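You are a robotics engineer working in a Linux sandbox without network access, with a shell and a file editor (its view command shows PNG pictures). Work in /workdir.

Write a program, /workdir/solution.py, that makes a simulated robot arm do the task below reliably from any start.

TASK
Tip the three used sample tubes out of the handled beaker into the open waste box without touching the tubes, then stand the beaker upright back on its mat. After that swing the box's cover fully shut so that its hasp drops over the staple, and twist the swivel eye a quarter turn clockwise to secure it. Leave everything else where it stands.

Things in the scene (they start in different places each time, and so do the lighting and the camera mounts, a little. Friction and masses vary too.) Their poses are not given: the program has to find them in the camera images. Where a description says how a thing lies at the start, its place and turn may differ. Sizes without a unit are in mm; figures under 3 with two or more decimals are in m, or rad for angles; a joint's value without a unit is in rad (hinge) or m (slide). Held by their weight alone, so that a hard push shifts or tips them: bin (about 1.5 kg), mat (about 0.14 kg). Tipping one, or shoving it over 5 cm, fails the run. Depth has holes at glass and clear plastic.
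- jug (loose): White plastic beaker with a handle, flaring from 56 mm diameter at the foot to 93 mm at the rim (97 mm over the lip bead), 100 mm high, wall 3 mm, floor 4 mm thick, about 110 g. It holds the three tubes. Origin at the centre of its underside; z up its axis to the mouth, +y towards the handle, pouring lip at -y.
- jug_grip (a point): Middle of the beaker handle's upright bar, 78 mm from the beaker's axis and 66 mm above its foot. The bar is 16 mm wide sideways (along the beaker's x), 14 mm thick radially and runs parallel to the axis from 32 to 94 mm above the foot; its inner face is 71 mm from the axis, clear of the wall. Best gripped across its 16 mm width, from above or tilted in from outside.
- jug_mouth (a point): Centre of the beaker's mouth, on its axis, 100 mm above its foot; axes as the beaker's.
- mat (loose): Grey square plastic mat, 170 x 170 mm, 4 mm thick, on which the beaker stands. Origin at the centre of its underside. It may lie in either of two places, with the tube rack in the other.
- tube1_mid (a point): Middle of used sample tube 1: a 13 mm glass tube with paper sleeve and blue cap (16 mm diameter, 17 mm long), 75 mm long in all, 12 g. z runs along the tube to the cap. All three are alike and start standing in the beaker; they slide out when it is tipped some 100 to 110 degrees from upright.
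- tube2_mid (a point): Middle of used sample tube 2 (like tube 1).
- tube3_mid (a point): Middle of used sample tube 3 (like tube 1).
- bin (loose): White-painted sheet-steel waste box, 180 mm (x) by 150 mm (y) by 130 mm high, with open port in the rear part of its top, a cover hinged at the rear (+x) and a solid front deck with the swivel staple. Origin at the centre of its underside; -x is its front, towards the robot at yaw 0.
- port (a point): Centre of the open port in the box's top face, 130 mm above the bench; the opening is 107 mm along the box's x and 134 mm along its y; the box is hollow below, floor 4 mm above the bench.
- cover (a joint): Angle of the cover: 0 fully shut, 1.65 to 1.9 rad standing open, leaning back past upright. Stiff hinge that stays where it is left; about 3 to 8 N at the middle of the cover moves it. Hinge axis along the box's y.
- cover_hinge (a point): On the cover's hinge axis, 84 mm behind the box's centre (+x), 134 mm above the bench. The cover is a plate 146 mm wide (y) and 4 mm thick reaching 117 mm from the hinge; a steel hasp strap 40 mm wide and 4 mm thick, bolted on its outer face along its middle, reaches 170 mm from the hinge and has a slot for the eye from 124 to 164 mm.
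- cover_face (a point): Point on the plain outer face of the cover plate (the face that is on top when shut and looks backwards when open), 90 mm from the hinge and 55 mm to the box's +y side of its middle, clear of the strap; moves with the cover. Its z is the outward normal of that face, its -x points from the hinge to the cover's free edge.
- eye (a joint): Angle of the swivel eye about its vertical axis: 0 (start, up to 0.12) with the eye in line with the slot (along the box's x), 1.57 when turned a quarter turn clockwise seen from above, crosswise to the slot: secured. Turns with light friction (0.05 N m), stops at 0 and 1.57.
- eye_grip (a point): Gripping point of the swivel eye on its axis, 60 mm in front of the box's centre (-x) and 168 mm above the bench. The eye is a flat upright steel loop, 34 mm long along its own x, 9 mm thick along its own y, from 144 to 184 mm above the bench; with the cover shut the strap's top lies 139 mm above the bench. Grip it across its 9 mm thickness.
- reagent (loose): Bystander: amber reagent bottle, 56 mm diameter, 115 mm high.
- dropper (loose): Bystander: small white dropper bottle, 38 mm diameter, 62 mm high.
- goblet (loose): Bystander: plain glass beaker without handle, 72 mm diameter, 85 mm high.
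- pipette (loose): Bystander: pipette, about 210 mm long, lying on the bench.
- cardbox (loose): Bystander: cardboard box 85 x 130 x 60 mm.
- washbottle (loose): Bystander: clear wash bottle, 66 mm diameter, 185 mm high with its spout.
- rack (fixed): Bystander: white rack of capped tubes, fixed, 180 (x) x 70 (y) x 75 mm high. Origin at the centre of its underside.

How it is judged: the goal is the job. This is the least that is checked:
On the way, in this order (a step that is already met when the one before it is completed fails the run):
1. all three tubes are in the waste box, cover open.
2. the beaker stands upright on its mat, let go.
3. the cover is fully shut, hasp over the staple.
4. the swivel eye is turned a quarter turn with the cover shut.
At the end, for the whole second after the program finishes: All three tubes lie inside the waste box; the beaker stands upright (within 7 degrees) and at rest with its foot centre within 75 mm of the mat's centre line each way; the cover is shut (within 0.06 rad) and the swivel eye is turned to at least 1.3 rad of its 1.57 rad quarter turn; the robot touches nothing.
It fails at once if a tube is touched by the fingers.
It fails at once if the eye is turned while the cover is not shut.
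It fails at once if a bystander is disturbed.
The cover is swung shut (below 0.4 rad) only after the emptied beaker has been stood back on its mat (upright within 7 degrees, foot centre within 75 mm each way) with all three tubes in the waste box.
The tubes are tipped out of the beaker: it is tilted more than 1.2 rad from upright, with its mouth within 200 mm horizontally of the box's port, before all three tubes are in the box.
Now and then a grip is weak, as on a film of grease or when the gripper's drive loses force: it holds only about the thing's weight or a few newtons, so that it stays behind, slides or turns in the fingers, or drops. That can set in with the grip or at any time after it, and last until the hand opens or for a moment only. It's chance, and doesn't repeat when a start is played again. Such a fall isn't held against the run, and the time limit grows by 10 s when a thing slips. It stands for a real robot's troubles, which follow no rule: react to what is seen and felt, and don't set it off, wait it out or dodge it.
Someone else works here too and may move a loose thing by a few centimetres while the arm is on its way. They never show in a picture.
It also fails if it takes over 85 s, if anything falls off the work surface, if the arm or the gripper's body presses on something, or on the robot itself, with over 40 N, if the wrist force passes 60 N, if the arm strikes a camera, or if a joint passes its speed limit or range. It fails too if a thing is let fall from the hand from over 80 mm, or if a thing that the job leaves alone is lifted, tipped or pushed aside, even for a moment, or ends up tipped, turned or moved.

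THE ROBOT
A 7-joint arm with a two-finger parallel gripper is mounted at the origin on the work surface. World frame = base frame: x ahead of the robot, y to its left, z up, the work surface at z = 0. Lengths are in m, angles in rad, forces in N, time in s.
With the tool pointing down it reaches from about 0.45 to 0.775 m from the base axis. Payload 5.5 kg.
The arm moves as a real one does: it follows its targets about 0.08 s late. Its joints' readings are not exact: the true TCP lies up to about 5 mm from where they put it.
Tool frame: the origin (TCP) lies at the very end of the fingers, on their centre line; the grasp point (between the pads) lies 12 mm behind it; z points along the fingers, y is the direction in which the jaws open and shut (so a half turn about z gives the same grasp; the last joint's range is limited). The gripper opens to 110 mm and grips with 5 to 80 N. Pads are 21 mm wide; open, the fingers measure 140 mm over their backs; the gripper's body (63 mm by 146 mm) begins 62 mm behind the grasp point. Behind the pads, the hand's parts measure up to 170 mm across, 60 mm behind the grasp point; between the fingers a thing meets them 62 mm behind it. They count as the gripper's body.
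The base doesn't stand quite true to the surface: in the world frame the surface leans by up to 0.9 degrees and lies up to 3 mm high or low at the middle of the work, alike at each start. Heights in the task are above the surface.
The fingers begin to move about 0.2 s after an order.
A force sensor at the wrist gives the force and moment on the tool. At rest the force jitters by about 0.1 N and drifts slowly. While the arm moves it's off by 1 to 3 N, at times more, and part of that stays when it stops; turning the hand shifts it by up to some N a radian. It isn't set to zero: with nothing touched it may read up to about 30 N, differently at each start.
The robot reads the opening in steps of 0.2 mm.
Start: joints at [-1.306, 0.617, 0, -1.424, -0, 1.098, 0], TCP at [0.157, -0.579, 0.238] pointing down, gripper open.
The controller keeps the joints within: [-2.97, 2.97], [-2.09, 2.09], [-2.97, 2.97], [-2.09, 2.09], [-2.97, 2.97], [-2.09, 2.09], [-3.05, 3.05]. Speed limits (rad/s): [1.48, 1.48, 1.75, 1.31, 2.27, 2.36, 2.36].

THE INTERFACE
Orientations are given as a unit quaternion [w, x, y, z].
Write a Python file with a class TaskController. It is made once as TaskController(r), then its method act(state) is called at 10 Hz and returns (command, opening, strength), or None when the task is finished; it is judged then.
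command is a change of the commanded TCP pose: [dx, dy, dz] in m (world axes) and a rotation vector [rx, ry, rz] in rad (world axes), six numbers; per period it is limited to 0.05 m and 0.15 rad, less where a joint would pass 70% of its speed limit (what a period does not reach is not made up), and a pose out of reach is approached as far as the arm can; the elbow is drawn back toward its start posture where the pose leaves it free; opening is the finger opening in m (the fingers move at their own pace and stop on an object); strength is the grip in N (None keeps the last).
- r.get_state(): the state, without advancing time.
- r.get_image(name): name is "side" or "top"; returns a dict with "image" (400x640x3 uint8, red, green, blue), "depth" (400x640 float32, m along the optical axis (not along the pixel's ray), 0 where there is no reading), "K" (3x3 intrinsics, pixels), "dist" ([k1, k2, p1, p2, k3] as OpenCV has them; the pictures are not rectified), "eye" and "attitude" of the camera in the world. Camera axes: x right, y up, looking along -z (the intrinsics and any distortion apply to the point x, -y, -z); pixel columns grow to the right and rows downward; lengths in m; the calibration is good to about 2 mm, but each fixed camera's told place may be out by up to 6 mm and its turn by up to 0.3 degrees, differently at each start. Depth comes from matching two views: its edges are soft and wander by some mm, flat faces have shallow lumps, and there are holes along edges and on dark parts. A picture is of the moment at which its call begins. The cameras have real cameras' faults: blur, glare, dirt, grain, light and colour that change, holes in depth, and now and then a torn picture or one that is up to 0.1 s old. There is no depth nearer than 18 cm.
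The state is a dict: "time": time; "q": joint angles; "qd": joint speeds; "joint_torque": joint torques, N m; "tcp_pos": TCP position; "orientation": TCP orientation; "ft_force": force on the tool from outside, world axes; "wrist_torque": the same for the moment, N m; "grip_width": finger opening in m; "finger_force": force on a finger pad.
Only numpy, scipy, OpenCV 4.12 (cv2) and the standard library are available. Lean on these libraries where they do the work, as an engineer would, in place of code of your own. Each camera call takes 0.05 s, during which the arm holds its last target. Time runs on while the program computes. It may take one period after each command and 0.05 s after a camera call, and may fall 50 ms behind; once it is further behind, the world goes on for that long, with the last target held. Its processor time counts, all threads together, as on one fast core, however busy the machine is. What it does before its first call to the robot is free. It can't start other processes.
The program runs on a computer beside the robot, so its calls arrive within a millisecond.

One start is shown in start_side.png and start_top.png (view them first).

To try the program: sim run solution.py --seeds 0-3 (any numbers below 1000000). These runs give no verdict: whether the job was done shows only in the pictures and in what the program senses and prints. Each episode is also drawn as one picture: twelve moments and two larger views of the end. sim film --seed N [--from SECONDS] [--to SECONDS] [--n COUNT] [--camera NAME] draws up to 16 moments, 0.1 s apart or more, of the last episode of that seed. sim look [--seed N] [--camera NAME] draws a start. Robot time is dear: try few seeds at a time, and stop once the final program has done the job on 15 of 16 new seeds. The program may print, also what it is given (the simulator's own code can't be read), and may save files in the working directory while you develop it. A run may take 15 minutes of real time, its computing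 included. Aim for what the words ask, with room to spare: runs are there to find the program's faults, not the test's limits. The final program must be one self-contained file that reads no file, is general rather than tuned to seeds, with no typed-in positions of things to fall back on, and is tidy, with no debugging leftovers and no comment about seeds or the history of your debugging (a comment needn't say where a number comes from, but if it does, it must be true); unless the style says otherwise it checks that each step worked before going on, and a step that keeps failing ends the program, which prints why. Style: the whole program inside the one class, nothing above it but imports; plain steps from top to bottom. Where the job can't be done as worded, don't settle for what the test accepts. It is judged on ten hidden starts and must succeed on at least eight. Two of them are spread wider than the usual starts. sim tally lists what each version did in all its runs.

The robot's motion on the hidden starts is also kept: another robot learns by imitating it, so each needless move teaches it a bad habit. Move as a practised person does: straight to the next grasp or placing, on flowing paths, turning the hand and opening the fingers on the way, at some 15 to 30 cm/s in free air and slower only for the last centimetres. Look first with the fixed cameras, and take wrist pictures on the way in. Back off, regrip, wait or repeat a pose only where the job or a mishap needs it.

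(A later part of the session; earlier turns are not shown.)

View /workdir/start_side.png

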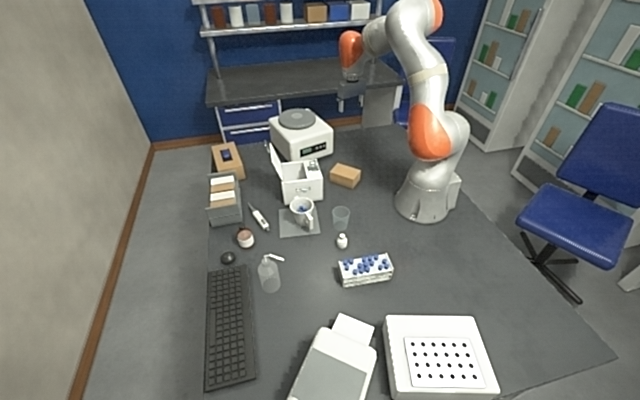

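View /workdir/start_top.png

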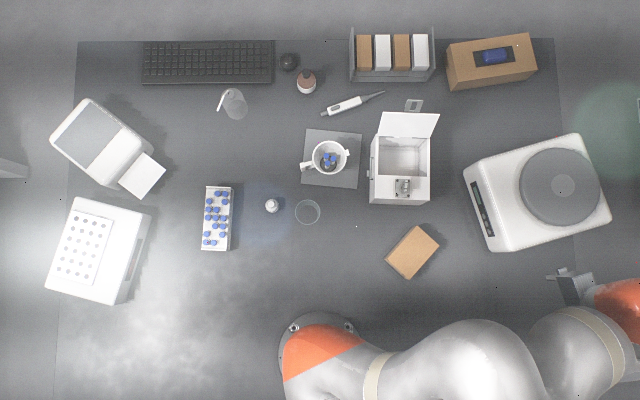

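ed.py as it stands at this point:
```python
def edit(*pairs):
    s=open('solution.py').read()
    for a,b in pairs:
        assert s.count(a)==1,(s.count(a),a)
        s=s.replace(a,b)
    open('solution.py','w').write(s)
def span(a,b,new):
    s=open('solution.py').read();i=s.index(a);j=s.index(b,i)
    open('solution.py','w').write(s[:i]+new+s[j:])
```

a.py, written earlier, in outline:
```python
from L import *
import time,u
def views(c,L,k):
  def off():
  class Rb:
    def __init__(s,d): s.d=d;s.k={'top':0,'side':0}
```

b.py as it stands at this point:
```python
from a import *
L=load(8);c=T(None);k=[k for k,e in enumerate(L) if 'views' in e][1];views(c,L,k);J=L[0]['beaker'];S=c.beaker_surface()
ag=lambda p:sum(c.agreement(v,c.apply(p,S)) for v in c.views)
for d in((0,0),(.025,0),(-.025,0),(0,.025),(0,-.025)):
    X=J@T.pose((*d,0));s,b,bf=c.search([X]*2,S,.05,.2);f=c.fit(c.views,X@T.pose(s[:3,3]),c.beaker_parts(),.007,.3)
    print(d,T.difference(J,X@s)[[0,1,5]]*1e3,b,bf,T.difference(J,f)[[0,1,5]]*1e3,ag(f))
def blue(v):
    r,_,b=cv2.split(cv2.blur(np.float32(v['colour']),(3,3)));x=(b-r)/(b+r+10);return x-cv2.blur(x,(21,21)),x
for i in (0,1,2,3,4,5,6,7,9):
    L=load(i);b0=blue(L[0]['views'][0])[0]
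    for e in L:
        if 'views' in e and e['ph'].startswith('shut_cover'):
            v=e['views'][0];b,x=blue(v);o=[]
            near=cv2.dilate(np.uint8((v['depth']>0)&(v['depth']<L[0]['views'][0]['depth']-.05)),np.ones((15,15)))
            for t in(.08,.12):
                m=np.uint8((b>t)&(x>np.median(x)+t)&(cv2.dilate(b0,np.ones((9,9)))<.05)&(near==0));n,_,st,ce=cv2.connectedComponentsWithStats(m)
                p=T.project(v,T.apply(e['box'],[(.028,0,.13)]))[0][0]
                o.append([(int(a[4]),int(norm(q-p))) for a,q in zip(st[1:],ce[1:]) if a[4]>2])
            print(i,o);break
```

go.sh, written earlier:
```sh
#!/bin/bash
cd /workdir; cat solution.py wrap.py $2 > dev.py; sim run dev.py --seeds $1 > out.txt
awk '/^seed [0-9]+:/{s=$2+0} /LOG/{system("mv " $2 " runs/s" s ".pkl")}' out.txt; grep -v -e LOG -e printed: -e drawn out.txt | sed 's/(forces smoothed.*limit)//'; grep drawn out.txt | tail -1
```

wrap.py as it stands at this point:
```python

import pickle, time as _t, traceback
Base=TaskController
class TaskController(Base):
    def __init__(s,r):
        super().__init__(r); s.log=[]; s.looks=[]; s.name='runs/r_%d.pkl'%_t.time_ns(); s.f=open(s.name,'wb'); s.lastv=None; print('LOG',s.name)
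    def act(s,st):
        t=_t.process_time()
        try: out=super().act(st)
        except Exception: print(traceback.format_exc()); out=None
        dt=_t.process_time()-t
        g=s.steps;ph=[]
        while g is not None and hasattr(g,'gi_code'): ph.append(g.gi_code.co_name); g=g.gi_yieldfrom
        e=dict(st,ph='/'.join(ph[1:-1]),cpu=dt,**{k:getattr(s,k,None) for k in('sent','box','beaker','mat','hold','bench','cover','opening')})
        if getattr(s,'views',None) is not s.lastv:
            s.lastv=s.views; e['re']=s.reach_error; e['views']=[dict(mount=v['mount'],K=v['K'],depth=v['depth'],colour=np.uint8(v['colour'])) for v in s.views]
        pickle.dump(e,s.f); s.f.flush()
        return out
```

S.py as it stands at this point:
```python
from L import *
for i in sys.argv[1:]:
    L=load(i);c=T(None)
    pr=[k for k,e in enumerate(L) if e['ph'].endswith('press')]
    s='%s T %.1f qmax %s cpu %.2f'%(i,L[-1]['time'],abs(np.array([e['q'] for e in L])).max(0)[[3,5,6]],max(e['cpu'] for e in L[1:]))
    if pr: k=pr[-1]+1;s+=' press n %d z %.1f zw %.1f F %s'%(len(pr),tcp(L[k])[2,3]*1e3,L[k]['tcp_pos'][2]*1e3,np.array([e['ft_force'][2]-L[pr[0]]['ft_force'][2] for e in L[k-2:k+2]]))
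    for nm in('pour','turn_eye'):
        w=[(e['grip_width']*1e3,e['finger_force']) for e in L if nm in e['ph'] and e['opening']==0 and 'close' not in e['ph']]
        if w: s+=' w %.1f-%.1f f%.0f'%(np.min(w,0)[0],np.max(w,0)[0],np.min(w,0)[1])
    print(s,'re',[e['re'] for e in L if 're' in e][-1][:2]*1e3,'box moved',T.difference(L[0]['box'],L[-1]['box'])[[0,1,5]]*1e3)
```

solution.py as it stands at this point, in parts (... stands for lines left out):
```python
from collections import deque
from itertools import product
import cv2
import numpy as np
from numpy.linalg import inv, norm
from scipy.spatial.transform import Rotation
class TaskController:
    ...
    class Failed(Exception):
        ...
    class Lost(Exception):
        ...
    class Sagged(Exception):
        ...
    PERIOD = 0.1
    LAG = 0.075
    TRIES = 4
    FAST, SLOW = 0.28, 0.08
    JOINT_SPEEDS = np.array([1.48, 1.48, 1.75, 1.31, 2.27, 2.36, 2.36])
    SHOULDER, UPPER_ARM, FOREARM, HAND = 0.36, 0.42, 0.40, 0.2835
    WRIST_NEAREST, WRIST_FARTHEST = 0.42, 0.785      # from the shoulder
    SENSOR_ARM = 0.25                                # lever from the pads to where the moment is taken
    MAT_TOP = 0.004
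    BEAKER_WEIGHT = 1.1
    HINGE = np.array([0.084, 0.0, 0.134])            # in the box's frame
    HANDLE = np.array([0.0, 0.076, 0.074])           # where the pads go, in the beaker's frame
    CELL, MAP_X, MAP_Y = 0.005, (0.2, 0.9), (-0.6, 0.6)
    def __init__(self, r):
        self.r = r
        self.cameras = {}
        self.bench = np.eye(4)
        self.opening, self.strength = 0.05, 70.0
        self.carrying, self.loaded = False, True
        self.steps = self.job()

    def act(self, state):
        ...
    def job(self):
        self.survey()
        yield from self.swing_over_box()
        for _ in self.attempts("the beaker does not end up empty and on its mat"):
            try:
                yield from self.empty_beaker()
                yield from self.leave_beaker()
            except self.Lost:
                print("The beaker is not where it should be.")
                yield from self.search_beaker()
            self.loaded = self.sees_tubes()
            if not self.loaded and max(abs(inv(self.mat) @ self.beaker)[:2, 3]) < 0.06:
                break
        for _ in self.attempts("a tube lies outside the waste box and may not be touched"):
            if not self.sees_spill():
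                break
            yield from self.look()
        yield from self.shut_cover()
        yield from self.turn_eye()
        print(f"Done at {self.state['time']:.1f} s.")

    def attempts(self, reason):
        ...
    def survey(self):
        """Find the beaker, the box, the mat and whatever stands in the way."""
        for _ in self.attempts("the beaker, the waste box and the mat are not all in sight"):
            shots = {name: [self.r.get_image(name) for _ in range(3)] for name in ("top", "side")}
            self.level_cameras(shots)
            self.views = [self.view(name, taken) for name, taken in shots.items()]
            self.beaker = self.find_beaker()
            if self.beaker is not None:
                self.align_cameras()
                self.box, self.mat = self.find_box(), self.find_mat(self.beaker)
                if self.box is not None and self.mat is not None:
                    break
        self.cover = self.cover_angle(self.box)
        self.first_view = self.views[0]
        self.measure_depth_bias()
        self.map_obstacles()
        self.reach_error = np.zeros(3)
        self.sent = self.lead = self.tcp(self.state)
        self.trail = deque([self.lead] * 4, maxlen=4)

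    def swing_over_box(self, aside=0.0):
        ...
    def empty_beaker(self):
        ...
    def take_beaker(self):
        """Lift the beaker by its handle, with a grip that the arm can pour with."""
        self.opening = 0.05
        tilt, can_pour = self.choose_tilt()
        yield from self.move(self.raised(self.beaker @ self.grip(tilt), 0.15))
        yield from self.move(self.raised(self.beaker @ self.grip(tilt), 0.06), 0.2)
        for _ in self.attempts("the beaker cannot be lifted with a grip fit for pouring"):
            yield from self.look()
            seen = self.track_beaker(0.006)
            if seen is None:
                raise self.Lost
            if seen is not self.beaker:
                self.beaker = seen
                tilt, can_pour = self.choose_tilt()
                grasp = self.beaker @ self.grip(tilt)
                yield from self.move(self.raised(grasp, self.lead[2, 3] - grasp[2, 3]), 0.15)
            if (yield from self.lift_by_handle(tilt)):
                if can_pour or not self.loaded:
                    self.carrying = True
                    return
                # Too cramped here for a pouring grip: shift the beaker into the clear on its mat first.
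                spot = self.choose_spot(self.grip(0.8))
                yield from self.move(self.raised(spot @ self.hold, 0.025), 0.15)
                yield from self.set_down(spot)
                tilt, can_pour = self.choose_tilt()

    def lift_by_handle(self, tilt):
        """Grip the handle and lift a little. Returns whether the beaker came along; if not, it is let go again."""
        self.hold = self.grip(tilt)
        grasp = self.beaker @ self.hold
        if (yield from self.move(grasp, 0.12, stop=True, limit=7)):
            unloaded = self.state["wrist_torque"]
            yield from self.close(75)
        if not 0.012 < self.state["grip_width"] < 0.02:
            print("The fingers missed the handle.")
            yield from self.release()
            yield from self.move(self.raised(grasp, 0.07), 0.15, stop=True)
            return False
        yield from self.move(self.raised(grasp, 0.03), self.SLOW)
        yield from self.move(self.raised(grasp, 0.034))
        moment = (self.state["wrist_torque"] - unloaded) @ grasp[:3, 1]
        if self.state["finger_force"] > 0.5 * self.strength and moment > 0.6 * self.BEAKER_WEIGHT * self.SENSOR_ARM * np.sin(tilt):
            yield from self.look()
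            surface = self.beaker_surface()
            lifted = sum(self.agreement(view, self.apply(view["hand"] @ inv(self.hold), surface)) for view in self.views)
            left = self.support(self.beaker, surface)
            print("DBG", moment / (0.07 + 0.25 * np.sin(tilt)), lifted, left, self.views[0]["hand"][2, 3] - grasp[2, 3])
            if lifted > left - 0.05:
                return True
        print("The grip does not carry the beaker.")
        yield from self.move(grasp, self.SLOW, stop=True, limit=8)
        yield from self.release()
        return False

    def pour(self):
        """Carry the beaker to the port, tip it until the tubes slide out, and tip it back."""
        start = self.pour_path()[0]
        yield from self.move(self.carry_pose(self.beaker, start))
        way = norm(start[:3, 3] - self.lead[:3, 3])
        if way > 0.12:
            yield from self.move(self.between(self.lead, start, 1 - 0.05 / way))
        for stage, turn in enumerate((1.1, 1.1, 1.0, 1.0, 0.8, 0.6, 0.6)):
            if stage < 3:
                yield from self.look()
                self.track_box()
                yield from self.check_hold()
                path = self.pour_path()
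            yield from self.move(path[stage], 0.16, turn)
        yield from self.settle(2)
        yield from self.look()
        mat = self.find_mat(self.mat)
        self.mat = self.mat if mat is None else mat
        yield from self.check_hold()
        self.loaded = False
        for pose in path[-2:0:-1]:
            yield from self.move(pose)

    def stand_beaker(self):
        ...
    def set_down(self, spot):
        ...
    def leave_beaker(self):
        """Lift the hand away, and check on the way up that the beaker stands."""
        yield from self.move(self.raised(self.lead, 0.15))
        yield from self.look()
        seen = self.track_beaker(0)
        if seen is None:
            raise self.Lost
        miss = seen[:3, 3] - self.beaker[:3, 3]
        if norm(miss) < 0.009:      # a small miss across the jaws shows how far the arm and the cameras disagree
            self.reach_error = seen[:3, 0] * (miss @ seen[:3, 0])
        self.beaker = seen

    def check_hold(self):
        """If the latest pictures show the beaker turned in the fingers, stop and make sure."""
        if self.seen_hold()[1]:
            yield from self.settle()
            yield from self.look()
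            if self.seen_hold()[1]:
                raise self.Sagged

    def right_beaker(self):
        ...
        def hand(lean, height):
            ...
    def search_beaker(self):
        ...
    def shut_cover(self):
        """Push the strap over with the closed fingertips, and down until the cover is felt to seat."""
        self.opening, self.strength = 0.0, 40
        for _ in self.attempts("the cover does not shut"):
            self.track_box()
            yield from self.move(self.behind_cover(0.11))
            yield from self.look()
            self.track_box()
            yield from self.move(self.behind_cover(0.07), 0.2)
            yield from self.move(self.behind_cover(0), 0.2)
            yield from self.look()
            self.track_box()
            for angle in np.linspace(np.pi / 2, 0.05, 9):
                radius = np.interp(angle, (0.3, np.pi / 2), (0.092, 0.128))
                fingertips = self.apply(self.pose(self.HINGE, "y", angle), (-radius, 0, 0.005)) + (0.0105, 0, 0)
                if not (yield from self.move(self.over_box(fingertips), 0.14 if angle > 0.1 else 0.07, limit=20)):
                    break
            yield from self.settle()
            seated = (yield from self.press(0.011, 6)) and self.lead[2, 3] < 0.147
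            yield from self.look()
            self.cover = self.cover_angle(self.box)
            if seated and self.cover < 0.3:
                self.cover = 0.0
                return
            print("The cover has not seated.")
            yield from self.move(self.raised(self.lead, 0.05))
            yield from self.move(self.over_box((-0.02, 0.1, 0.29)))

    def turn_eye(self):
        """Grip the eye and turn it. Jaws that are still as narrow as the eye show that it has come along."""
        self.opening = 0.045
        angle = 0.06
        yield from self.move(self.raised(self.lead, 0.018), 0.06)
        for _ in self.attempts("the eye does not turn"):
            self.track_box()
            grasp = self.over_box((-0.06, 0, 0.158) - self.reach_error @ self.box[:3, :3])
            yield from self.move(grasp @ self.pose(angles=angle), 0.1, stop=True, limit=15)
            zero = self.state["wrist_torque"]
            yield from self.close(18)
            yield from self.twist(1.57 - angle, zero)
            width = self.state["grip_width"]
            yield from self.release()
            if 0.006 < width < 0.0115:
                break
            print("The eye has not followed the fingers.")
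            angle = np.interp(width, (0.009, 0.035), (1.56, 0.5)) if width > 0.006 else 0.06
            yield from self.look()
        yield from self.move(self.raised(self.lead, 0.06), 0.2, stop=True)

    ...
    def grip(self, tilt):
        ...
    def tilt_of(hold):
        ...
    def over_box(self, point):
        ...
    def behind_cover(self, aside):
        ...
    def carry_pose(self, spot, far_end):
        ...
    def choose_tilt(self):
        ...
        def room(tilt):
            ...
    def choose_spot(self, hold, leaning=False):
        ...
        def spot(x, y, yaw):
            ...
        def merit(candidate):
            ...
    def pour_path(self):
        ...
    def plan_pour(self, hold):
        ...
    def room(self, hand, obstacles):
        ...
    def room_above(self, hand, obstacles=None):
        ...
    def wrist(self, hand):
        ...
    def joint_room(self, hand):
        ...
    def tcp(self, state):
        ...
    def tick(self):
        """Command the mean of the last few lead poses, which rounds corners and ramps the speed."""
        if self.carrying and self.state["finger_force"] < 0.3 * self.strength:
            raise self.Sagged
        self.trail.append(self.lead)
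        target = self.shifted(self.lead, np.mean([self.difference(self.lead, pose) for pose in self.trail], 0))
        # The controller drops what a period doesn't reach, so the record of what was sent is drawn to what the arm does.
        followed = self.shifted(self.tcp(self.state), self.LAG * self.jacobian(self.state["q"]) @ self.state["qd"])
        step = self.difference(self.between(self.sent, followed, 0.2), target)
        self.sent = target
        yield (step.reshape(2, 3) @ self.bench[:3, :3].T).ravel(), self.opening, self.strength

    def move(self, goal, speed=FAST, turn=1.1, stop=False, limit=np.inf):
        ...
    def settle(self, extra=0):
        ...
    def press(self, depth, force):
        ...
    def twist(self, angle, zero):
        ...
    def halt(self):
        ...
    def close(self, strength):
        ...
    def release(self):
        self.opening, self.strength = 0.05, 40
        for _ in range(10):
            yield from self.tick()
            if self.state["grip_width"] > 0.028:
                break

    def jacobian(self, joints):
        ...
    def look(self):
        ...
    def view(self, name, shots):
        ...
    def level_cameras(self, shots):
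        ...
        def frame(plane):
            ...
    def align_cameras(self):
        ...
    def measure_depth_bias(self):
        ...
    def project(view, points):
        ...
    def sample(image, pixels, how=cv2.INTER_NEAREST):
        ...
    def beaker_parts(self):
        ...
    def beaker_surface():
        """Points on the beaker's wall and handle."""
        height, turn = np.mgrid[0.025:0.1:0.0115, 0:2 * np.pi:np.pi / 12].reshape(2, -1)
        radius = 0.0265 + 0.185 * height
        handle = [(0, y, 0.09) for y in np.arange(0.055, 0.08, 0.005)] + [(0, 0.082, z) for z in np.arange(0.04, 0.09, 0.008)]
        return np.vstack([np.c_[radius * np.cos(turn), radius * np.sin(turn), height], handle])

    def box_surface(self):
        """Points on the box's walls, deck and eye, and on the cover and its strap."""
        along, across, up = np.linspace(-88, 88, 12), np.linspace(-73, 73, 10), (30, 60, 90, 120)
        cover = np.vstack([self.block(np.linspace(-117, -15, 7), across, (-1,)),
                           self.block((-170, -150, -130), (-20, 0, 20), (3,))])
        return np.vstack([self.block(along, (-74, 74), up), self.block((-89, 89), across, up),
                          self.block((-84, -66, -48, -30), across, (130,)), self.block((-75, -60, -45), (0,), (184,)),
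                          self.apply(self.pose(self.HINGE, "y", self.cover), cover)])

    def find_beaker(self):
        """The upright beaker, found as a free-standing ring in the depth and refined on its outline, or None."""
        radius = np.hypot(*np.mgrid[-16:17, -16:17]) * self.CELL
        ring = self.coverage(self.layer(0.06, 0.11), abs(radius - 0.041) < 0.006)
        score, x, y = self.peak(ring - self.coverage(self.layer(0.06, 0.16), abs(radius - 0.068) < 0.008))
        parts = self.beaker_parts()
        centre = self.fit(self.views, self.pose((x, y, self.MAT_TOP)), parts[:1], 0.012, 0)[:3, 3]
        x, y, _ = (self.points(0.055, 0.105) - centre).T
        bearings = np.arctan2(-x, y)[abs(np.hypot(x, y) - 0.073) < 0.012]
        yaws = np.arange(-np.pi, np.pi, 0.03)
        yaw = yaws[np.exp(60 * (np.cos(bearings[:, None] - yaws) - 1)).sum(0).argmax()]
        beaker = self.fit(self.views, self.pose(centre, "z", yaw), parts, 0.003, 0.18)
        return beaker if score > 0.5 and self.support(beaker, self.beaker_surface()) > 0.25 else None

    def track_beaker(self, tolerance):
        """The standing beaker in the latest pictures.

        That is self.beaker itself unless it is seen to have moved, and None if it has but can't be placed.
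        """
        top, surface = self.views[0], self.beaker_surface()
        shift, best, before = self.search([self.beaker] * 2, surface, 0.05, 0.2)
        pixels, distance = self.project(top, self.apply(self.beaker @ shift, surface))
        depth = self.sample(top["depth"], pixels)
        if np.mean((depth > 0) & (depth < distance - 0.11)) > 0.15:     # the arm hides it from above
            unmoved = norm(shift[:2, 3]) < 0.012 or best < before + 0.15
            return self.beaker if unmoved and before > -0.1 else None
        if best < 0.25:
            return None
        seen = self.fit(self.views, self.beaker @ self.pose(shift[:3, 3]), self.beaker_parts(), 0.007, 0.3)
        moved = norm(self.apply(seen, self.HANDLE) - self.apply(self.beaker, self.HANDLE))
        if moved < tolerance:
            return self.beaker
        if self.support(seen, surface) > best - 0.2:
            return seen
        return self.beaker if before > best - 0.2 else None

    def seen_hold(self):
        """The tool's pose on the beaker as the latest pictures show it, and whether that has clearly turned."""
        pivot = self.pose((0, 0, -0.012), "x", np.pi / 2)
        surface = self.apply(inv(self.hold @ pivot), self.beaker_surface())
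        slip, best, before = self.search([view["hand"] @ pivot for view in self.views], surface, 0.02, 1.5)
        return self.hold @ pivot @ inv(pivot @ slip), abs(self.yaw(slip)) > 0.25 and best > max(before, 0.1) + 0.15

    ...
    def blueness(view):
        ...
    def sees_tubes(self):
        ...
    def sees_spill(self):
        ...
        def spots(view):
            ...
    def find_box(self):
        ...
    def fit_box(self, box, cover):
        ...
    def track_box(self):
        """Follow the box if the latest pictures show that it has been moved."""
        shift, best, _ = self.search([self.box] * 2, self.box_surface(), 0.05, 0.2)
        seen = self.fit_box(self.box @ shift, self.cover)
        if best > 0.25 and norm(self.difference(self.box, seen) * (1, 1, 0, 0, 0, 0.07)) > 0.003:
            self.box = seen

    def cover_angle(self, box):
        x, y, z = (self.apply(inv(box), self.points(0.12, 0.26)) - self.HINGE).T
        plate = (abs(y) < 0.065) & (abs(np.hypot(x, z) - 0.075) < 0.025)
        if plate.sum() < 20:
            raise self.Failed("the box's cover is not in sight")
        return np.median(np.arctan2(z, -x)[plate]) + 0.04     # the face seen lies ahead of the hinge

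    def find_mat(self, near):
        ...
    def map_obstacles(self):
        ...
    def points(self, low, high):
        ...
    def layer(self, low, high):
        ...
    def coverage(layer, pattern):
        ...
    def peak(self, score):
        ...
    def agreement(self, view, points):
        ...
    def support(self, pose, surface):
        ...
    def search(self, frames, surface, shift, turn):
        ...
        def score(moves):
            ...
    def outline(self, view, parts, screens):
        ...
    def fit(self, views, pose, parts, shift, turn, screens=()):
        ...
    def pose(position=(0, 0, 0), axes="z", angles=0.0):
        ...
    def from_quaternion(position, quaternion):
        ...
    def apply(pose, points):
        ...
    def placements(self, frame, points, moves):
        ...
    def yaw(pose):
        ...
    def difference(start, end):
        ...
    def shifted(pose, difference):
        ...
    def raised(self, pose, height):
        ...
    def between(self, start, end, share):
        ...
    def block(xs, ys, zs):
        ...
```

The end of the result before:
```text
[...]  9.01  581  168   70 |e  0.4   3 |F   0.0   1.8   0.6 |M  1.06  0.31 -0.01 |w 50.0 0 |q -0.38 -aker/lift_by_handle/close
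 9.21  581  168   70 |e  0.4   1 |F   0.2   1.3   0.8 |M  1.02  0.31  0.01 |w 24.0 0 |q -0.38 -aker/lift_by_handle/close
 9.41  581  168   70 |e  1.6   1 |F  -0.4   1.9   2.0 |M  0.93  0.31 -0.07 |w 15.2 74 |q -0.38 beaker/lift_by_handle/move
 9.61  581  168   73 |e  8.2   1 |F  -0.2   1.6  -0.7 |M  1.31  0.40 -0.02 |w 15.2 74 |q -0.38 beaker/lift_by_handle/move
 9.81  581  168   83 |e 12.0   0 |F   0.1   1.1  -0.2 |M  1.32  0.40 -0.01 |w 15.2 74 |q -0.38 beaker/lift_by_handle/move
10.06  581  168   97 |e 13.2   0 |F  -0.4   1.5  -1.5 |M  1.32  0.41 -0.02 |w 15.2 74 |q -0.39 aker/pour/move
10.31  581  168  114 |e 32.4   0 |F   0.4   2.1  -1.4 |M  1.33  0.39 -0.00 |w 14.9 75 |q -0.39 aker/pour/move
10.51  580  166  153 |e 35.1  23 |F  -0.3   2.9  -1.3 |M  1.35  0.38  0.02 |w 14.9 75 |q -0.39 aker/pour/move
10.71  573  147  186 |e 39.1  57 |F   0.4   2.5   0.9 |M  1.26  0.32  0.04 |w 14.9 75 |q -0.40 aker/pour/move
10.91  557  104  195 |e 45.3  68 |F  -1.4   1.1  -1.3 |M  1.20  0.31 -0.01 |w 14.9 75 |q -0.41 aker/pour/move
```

```bash
cd /workdir; python3 - <<'E'
from ed import *
span("        moment = (self.state",'        print("The grip does not','''        moment = (self.state["wrist_torque"] - unloaded) @ grasp[:3, 1]
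        expected = self.BEAKER_WEIGHT * (self.HANDLE[1] + self.SENSOR_ARM * np.sin(tilt))
        if self.state["finger_force"] > 0.2 * self.strength and moment > 0.6 * expected - 0.03:
            yield from self.look()
            surface, lifted = self.beaker_surface(), self.views[0]["hand"] @ inv(self.hold)
            if self.support(lifted, surface) > self.support(self.beaker, surface) - 0.05:
                self.trim(lifted)
                return True
''')
span("        for stage, turn in enumerate","        yield from self.settle(2)",'''        for stage, turn in enumerate((1.1, 1.1, 1.0, 1.0, 0.8, 0.6, 0.6)):
            if stage < 2 or self.box_has_moved():
                yield from self.look()
                self.track_box()
                yield from self.check_hold()
                path = self.pour_path()
                if stage > 2:
                    yield from self.move(path[stage - 1])
            yield from self.move(path[stage], 0.16, turn)
''')
span("        seen = self.track_beaker(0)","    def check_hold(",'''        self.track_beaker()

''')
span("            seen = self.track_beaker(0.006)","                tilt, can_pour = self.choose_tilt()\n                grasp",'''            if self.track_beaker():
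''')
span("    def track_beaker(","    def seen_hold(",'''    def track_beaker(self):
        """Follow the standing beaker in the latest pictures. Returns whether it has moved."""
        surface = self.beaker_surface()
        shift, best, before = self.search([self.beaker] * 2, surface, 0.05, 0.2)
        if self.hidden(self.beaker @ shift):
            if before > -0.1 and (norm(shift[:2, 3]) < 0.012 or before > best - 0.15):
                return False
        elif best > 0.25:
            seen = self.fit(self.views, self.beaker @ self.pose(shift[:3, 3]), self.beaker_parts(), 0.007, 0.3)
            moved = norm(self.apply(seen, self.HANDLE) - self.apply(self.beaker, self.HANDLE)) > 0.005
            if moved and self.support(seen, surface) > max(best - 0.2, before):
                self.beaker = seen
                return True
            if not moved or before > best - 0.2:
                return False
        raise self.Lost

    def hidden(self, beaker):
        """Whether the arm hides much of a beaker at this pose from the top camera."""
        pixels, distance = self.project(self.views[0], self.apply(beaker, self.beaker_surface()))
        depth = self.sample(self.views[0]["depth"], pixels)
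        return np.mean((depth > 0) & (depth < distance - 0.11)) > 0.15

    def trim(self, held):
        """The jaws centre the handle, so a sideways miss of the held beaker is how far arm and cameras disagree."""
        if self.hidden(held):
            return
        miss = (inv(held) @ self.fit(self.views[:1], held, self.beaker_parts()[:1], 0.012, 0))[0, 3]
        shift = self.pose(miss * held[:3, 0])
        self.bench = self.bench @ inv(shift)
        self.sent, self.lead = shift @ self.sent, shift @ self.lead
        self.trail.extend([shift @ pose for pose in self.trail])

''')
span("    def box_surface(","    def find_beaker(",'''    def box_surface(self, with_cover=True):
        """Points on the box's walls, deck and eye, and on the cover and its strap."""
        along, across, up = np.linspace(-88, 88, 12), np.linspace(-73, 73, 10), (30, 60, 90, 120)
        body = [self.block(along, (-74, 74), up), self.block((-89, 89), across, up),
                self.block((-84, -66, -48, -30), across, (130,)), self.block((-75, -60, -45), (0,), (184,))]
        cover = [self.block(np.linspace(-117, -15, 7), across, (-1,)), self.block((-170, -150, -130), (-20, 0, 20), (3,))]
        if with_cover:
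            body.append(self.apply(self.pose(self.HINGE, "y", self.cover), np.vstack(cover)))
        return np.vstack(body)

''')
edit(("        self.reach_error = np.zeros(3)\n",""),
("(-0.06, 0, 0.158) - self.reach_error @ self.box[:3, :3])","(-0.06, 0, 0.158))"),
("    def cover_angle(",'''    def box_has_moved(self):
        """Glance at the box with the side camera, which still sees it when the arm is over it."""
        self.views = [self.view("side", [self.r.get_image("side")])]
        shift, best, before = self.search([self.box], self.box_surface(with_cover=False), 0.04, 0)
        return norm(shift[:2, 3]) > 0.01 and best > before + 0.05

    def cover_angle('''),
("""            for angle in np.linspace(np.pi / 2, 0.05, 9):
""","""            for stage, angle in enumerate(np.linspace(np.pi / 2, 0.05, 9)):
                if stage in (3, 6) and self.box_has_moved():
                    yield from self.look()
                    self.track_box()
                self.cover = angle
"""),
("""stop=True, limit=15)
""","""stop=True, limit=15)
            if self.box_has_moved():
                yield from self.look()
                if self.track_box():
                    continue
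"""),
("""        for _ in self.attempts("the eye does not turn"):
            self.track_box()
""","""        self.track_box()
        for _ in self.attempts("the eye does not turn"):
"""),
("""else 0.06
            yield from self.look()
""","""else 0.06
"""),
('"""Follow the box if the latest pictures show that it has been moved."""','"""Follow the box in the latest pictures. Returns whether it has moved."""'),
("""        if best > 0.25 and norm(self.difference(self.box, seen) * (1, 1, 0, 0, 0, 0.07)) > 0.003:
            self.box = seen
""","""        moved = best > 0.25 and norm(self.difference(self.box, seen) * (1, 1, 0, 0, 0, 0.07)) > 0.003
        if moved:
            self.box = seen
        return moved
"""),
("""        if self.carrying and self.state["finger_force"] < 0.3 * self.strength:
            raise self.Sagged
""","""        self.weak_periods = self.weak_periods + 1 if self.carrying and self.state["finger_force"] < 10 else 0
        if self.weak_periods > 1:
            raise self.Sagged
"""),
("        self.steps = self.job()","        self.weak_periods = 0\n        self.steps = self.job()"),
("self.opening, self.strength = 0.05, 40","self.opening, self.strength = 0.05, max(self.strength, 18)"))
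E
sed -i "s/e\['re'\]=s.reach_error; //; s/if getattr(s,'views',None) is not s.lastv:/if getattr(s,'views',None) is not s.lastv and len(s.views)==2:/" wrap.py
python3 - <<'E'
s=open('/workdir/wrap.py').read()
s=s.replace("        g=s.steps;","        if out is None: s.views=[s.view(n,[s.r.get_image(n)]) for n in('top','side')]\n        g=s.steps;")
open('/workdir/wrap.py','w').write(s)
s=open('/workdir/S.py').read().replace("[e['re'] for e in L if 're' in e][-1][:2]*1e3","-L[-1]['bench'][:2,3]*1e3");open('/workdir/S.py','w').write(s)
E
cat > b.py <<'E'
from a import *
rng=np.random.default_rng(0)
for i in (7,8,9,10,11,12):
    L=load(i);c=T(None);views(c,L,0);c.cameras={'t':{},'s':{}};c.beaker,c.box,c.cover=[L[0][n] for n in('beaker','box','cover')];c.measure_depth_bias();b=c.cameras['s']['bias'];print(i,c.cameras)
    for k,e in enumerate(L):
        if 'views' in e and any(n in e['ph'] for n in('pour','eye')):
            views(c,L,k);c.views=[dict(c.views[1],bias=b)];s=''
            for d in((0,0),(.018,0),(-.018,0),(0,.018),(0,-.018)):
                sh,be,bf=c.search([e['box']@T.pose((*d,0))],c.box_surface(False),.04,0);s+=' | %2.0f %.2f'%(norm(sh[:2,3])*1e3,be-bf)
            print('  %.1f'%e['time'],s)
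E
python3 b.py
```

```text
7 {'t': {'bias': np.float64(-0.002)}, 's': {'bias': np.float64(-0.006)}}
  9.8  |  6 0.04 | 21 0.20 | 17 0.24 | 17 0.38 | 21 0.28
  11.8  |  7 0.07 | 23 0.16 | 13 0.21 | 14 0.15 | 26 0.15
  12.3  |  7 0.03 | 12 0.12 | 27 0.19 | 17 0.20 | 21 0.15
  13.0  |  4 0.02 | 17 0.12 | 20 0.26 | 17 0.24 | 20 0.16
  15.1  |  4 0.03 | 14 0.14 | 14 0.34 | 13 0.24 | 23 0.23
  28.7  |  4 0.05 | 17 0.21 | 20 0.18 | 23 0.39 | 13 0.19
8 {'t': {'bias': np.float64(-0.004)}, 's': {'bias': np.float64(-0.012)}}
  10.1  |  3 0.02 | 17 0.24 | 20 0.19 | 20 0.37 | 17 0.29
  11.5  |  7 0.04 | 21 0.27 | 18 0.11 | 13 0.09 | 10 0.06
  12.0  |  7 0.03 | 18 0.25 | 18 0.13 | 10 0.13 | 26 0.10
  12.8  |  4 0.08 | 17 0.30 | 20 0.24 | 17 0.29 | 20 0.20
  15.2  |  4 0.01 | 17 0.30 | 20 0.20 | 20 0.30 | 17 0.20
  27.3  | 17 0.20 | 33 0.29 |  4 0.03 | 26 0.54 | 22 0.37
9 {'t': {'bias': np.float64(-0.004)}, 's': {'bias': np.float64(-0.008)}}
  6.5  |  3 0.06 | 16 0.21 | 20 0.20 | 20 0.44 | 16 0.28
  8.7  |  3 0.07 | 16 0.23 | 20 0.17 | 17 0.18 | 16 0.12
  9.2  |  4 0.08 | 16 0.30 | 20 0.20 | 14 0.27 | 20 0.15
  10.0  |  4 0.06 | 16 0.26 | 20 0.20 | 17 0.31 | 17 0.18
  12.5  |  6 0.04 | 13 0.27 | 23 0.18 | 21 0.40 | 18 0.21
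  25.2  | 26 0.45 | 43 0.50 | 16 0.26 | 39 0.64 | 20 0.32
10 {'t': {'bias': np.float64(-0.002)}, 's': {'bias': np.float64(-0.006)}}
  11.5  |  8 0.03 | 16 0.17 | 20 0.27 | 17 0.45 | 18 0.31
  13.1  |  0 0.03 | 17 0.26 | 20 0.10 | 17 0.14 | 17 0.12
  13.6  |  4 0.03 | 14 0.18 | 20 0.07 | 17 0.13 | 17 0.11
  14.3  |  3 0.02 | 14 0.14 | 26 0.13 | 20 0.25 | 17 0.14
  16.8  |  6 0.03 | 13 0.23 | 23 0.23 | 17 0.31 | 18 0.22
  28.9  |  3 0.02 | 20 0.14 | 23 0.19 | 18 0.29 | 17 0.20
11 {'t': {'bias': np.float64(-0.002)}, 's': {'bias': np.float64(-0.008)}}
  6.0  |  0 0.03 | 27 0.26 | 20 0.04 | 16 0.17 | 17 0.18
  7.1  |  0 0.01 | 23 0.02 | 17 0.05 | 21 0.09 | 21 0.07
  7.6  |  7 0.02 | 21 0.15 | 17 0.09 | 20 0.17 | 15 0.11
  8.5  |  8 0.04 | 14 0.18 | 23 0.23 | 18 0.24 | 21 0.15
  10.9  |  8 0.06 | 13 0.22 | 13 0.19 | 15 0.27 | 21 0.22
  22.7  |  8 0.06 | 13 0.23 | 23 0.24 | 18 0.30 | 21 0.22
12 {'t': {'bias': np.float64(-0.004)}, 's': {'bias': np.float64(-0.008)}}
  7.1  |  4 0.04 | 20 0.17 | 16 0.24 | 17 0.45 | 20 0.28
  8.8  |  7 0.04 | 24 0.12 | 14 0.09 | 14 0.11 | 24 0.07
  9.3  |  4 0.02 | 23 0.10 | 13 0.07 | 20 0.17 | 18 0.11
  10.1  |  7 0.03 | 13 0.14 | 16 0.19 | 18 0.26 | 20 0.16
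  12.6  |  3 0.04 | 14 0.14 | 23 0.26 | 17 0.35 | 20 0.24
  25.0  |  7 0.05 | 17 0.21 | 20 0.28 | 16 0.21 | 23 0.24
```

```bash
cd /workdir; cat >> wrap.py <<'E'
    def cover_angle(s,b):
        a=super().cover_angle(b)
        if s.state['time']>1: print('cover %.2f'%a,end=' ')
        return a
E
./go.sh 8;./go.sh 13-17; python3 S.py 8 13 14 15 16 17; python3 C.py 8 13 14 15 16 17; sim tally | tail -2
```

View /workdir/m0.png

```text
seed 8: ran (33.41 s, 0.21 s of it while the program computed)
  peaks : {'wrist_N': 19.2, 'joint_speed': 0.58}; upsets: ['bin was moved 16 mm at 25.0 s']
    cover 0.10 Done at 32.0 s.
1 run
seed 8 drawn, picture: /workdir/pics/film_44_8.png
seed 13: ran (32.31 s, 0.21 s of it while the program computed)
  peaks : {'wrist_N': 15.39, 'joint_speed': 0.59}; upsets: ['bin was moved 32 mm at 11.0 s']
    cover 0.09 Done at 30.9 s.
seed 14: ran (29.64 s, 0.24 s of it while the program computed)
  peaks : {'wrist_N': 18.4, 'joint_speed': 0.59}
    cover 0.10 Done at 28.2 s.
seed 15: ran (28.76 s, 0.36 s of it while the program computed)
  peaks : {'wrist_N': 16.45, 'joint_speed': 0.59}
    cover 0.04 Done at 27.4 s.
seed 16: ran (33.42 s, 0.23 s of it while the program computed)
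  peaks : {'wrist_N': 12.12, 'joint_speed': 0.59}; upsets: ['bin was moved 20 mm at 11.6 s']
    cover 0.12 Done at 32.0 s.
seed 17: ran (29.6 s, 0.2 s of it while the program computed)
  peaks : {'wrist_N': 17.36, 'joint_speed': 0.59}
    cover 0.12 Done at 28.2 s.
5 run
seed 17 drawn, picture: /workdir/pics/film_49_17.png
8 T 32.0 qmax [1.88 1.84 2.27] cpu 0.10 press n 18 z 137.9 zw 139.5 F [ 0.61  0.80 14.07 -0.92] w 15.0-15.2 f74 w 9.0-9.0 f18 re [-4.46 -1.38] box moved [-16.09  -3.50  16.67]
13 T 30.9 qmax [1.75 1.68 2.53] cpu 0.10 press n 15 z 139.0 zw 139.6 F [ 0.20  0.46  9.33 -0.87] w 15.7-15.7 f75 w 9.0-9.0 f18 re [-0.66 -0.07] box moved [-17.87 -26.00   6.67]
14 T 28.2 qmax [2.05 1.94 2.48] cpu 0.08 press n 18 z 137.8 zw 139.8 F [ 0.52  0.66 13.16 -1.21] w 15.7-15.7 f75 w 9.0-9.0 f18 re [-0.66 -0.05] box moved [ -0.95   0.38 -16.67]
15 T 27.4 qmax [2.04 1.57 2.34] cpu 0.09 press n 17 z 138.2 zw 139.2 F [ 1.39  1.33 11.72  0.17] w 15.7-15.7 f75 w 9.0-9.0 f18 re [-1.33 -0.13] box moved [ -0.43   1.53 -13.33]
16 T 32.0 qmax [2.07 1.72 2.45] cpu 0.09 press n 17 z 138.1 zw 139.8 F [ 0.30  0.36  6.02 -1.01] w 15.7-15.8 f75 w 9.0-9.0 f18 re [-2.35 -1.26] box moved [21.25 -4.47 -3.33]
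17 T 28.2 qmax [2.06 1.71 2.25] cpu 0.09 press n 17 z 138.2 zw 139.7 F [ 0.68  0.76 12.35 -0.70] w 15.7-15.8 f75 w 9.0-9.0 f18 re [-1.89 -0.67] box moved [0.00 0.00 0.00]
8 swing 1.6 take 2.7 pour 3.6 stand 2.2 leave 1.5 shut_ 3.1 twist max [ 2.54 16.86 12.04] end [-4.02 -2.91  6.88] Mz 0.12 inhand [-3.33  3.33] tilt 0.8
13 swing 2.6 take 3.1 pour 3.0 stand 2.5 leave 1.3 shut_ 3.6 twist max [ 2.63  5.03 15.61] end [-1.68  5.08 15.43] Mz -0.38 inhand [-1.33 -0.00] tilt 0.8
14 swing 2.1 take 2.6 pour 2.5 stand 2.6 leave 1.7 shut_ 3.2 twist max [ 2.21  4.03 12.56] end [ 1.23  3.30 12.22] Mz -0.08 inhand [-3.33  0.00] tilt 0.9
15 swing 2.3 take 3.1 pour 3.0 stand 2.6 leave 2.5 shut_ 2.7 twist max [5.44 3.53 6.98] end [-1.10 -2.52 10.59] Mz 0.06 inhand [-3.33 -0.67] tilt 0.8
16 swing 1.9 take 3.0 pour 2.4 stand 2.4 leave 1.3 shut_ 3.7 twist max [4.66 3.16 9.87] end [-1.84 -3.91  7.05] Mz 0.18 inhand [-6.00 -2.00] tilt 0.8
17 swing 2.3 take 2.6 pour 4.4 stand 2.0 leave 1.6 shut_ 4.6 twist max [ 5.58  3.71 10.28] end [-1.40 -3.04 11.97] Mz 0.42 inhand [-4.67 -0.67] tilt 0.8
version 10, dev.py: 6 runs, on seeds 8,13-17; peak wrist force 19 N, highest fall 61 mm, largest shift of a thing to be left alone 0 mm
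The program as it stands hasn't run.
```

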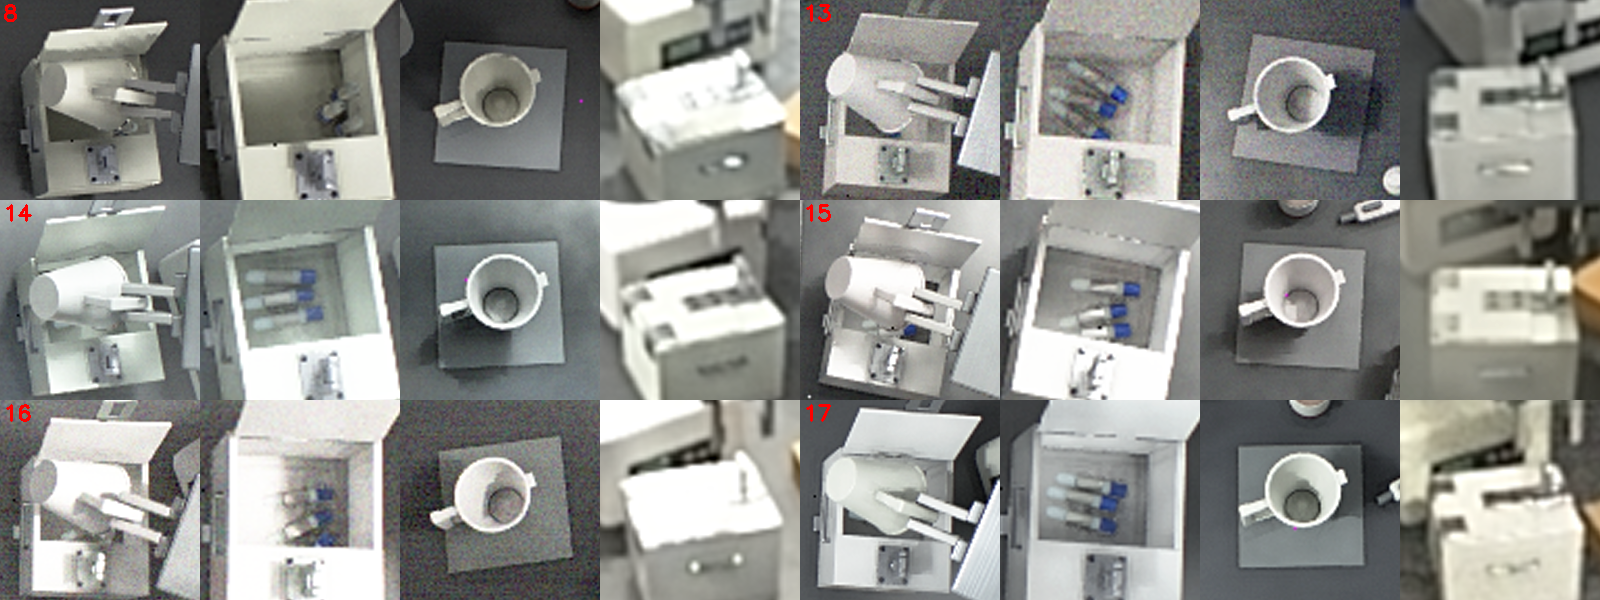

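```bash
cd /workdir; python3 - <<'E'
from ed import *
edit(("""        if self.weak_periods > 1:
            raise self.Sagged
""","""        if self.weak_periods > 1:
            self.carrying = False
            raise self.Sagged if self.state["grip_width"] > 0.008 else self.Lost
"""))
E
cat > x3.py <<'E'
B3=TaskController
class TaskController(B3):
    def survey(s):
        super().survey(); s.beaker=s.beaker@s.pose((.02,-.02,0),'z',.1)
E
(cat x1.py x3.py; echo "MODE=lambda s:(8,999)") > x2.py; ./go.sh 18 x2.py
(cat x1.py; echo "MODE=lambda s:(34,999)") > x2.py; ./go.sh 19 x2.py
(cat x1.py x3.py; echo "MODE=lambda s:(72,78)") > x2.py; ./go.sh 10 x2.py; python3 C.py 18 19 10;  sim tally | tail -4
```

View /workdir/m0.png

```text
seed 18: stopped at 33.47 s: the program stopped with an error, or used up its computing time (33.47 s, 0.22 s of it while the program computed)
  peaks : {'wrist_N': 7.75, 'joint_speed': 0.6}
    Traceback (most recent call last):
      File "/workdir/dev.py", line 992, in act
        o=super().act(st)
      File "/workdir/dev.py", line 980, in act
        pickle.dump(e,s.f); s.f.flush()
        ~~~~~~~~~~~^^^^^^^
    OSError: [Errno 27] File too large
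    mode (8, 999)
    The grip has given way.
1 run
seed 18 drawn, picture: /workdir/pics/film_50_18.png
seed 19: ran (29.21 s, 0.21 s of it while the program computed)
  peaks : {'wrist_N': 17.71, 'joint_speed': 0.59}
    mode (34, 999)
    cover 0.07 Done at 27.8 s.
1 run
seed 19 drawn, picture: /workdir/pics/film_51_19.png
seed 10: ran (35.23 s, 0.33 s of it while the program computed)
  peaks : {'wrist_N': 25.78, 'joint_speed': 0.63}
    mode (72, 78)
    cover 0.10 Done at 33.8 s.
1 run
seed 10 drawn, picture: /workdir/pics/film_52_10.png
18 swing 2.2 take 3.3 pour 3.9 stand 2.3 leave 2.0 shut_ 2.6 inhand [0.00 0.00] tilt 0.8
19 swing 2.6 take 2.6 pour 2.7 stand 3.0 leave 1.6 shut_ 3.4 twist max [ 2.94  4.53 11.14] end [ 1.11 -3.19 10.41] Mz 0.19 inhand [2.67 0.67] tilt 0.8
10 swing 2.0 take 3.0 pour 2.7 stand 3.1 leave 1.3 shut_ 3.0 twist max [4.42 3.01 8.41] end [-4.42 -1.53 13.17] Mz 0.09 inhand [-2.67  2.00] tilt 0.8
version 11, dev.py: 1 runs, on seeds 18; peak wrist force 8 N, highest fall 56 mm, largest shift of a thing to be left alone 0 mm
version 12, dev.py: 1 runs, on seeds 19; peak wrist force 18 N, highest fall 51 mm, largest shift of a thing to be left alone 0 mm
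version 13, dev.py: 1 runs, on seeds 10; peak wrist force 26 N, highest fall 53 mm, largest shift of a thing to be left alone 0 mm
The program as it stands hasn't run.
```

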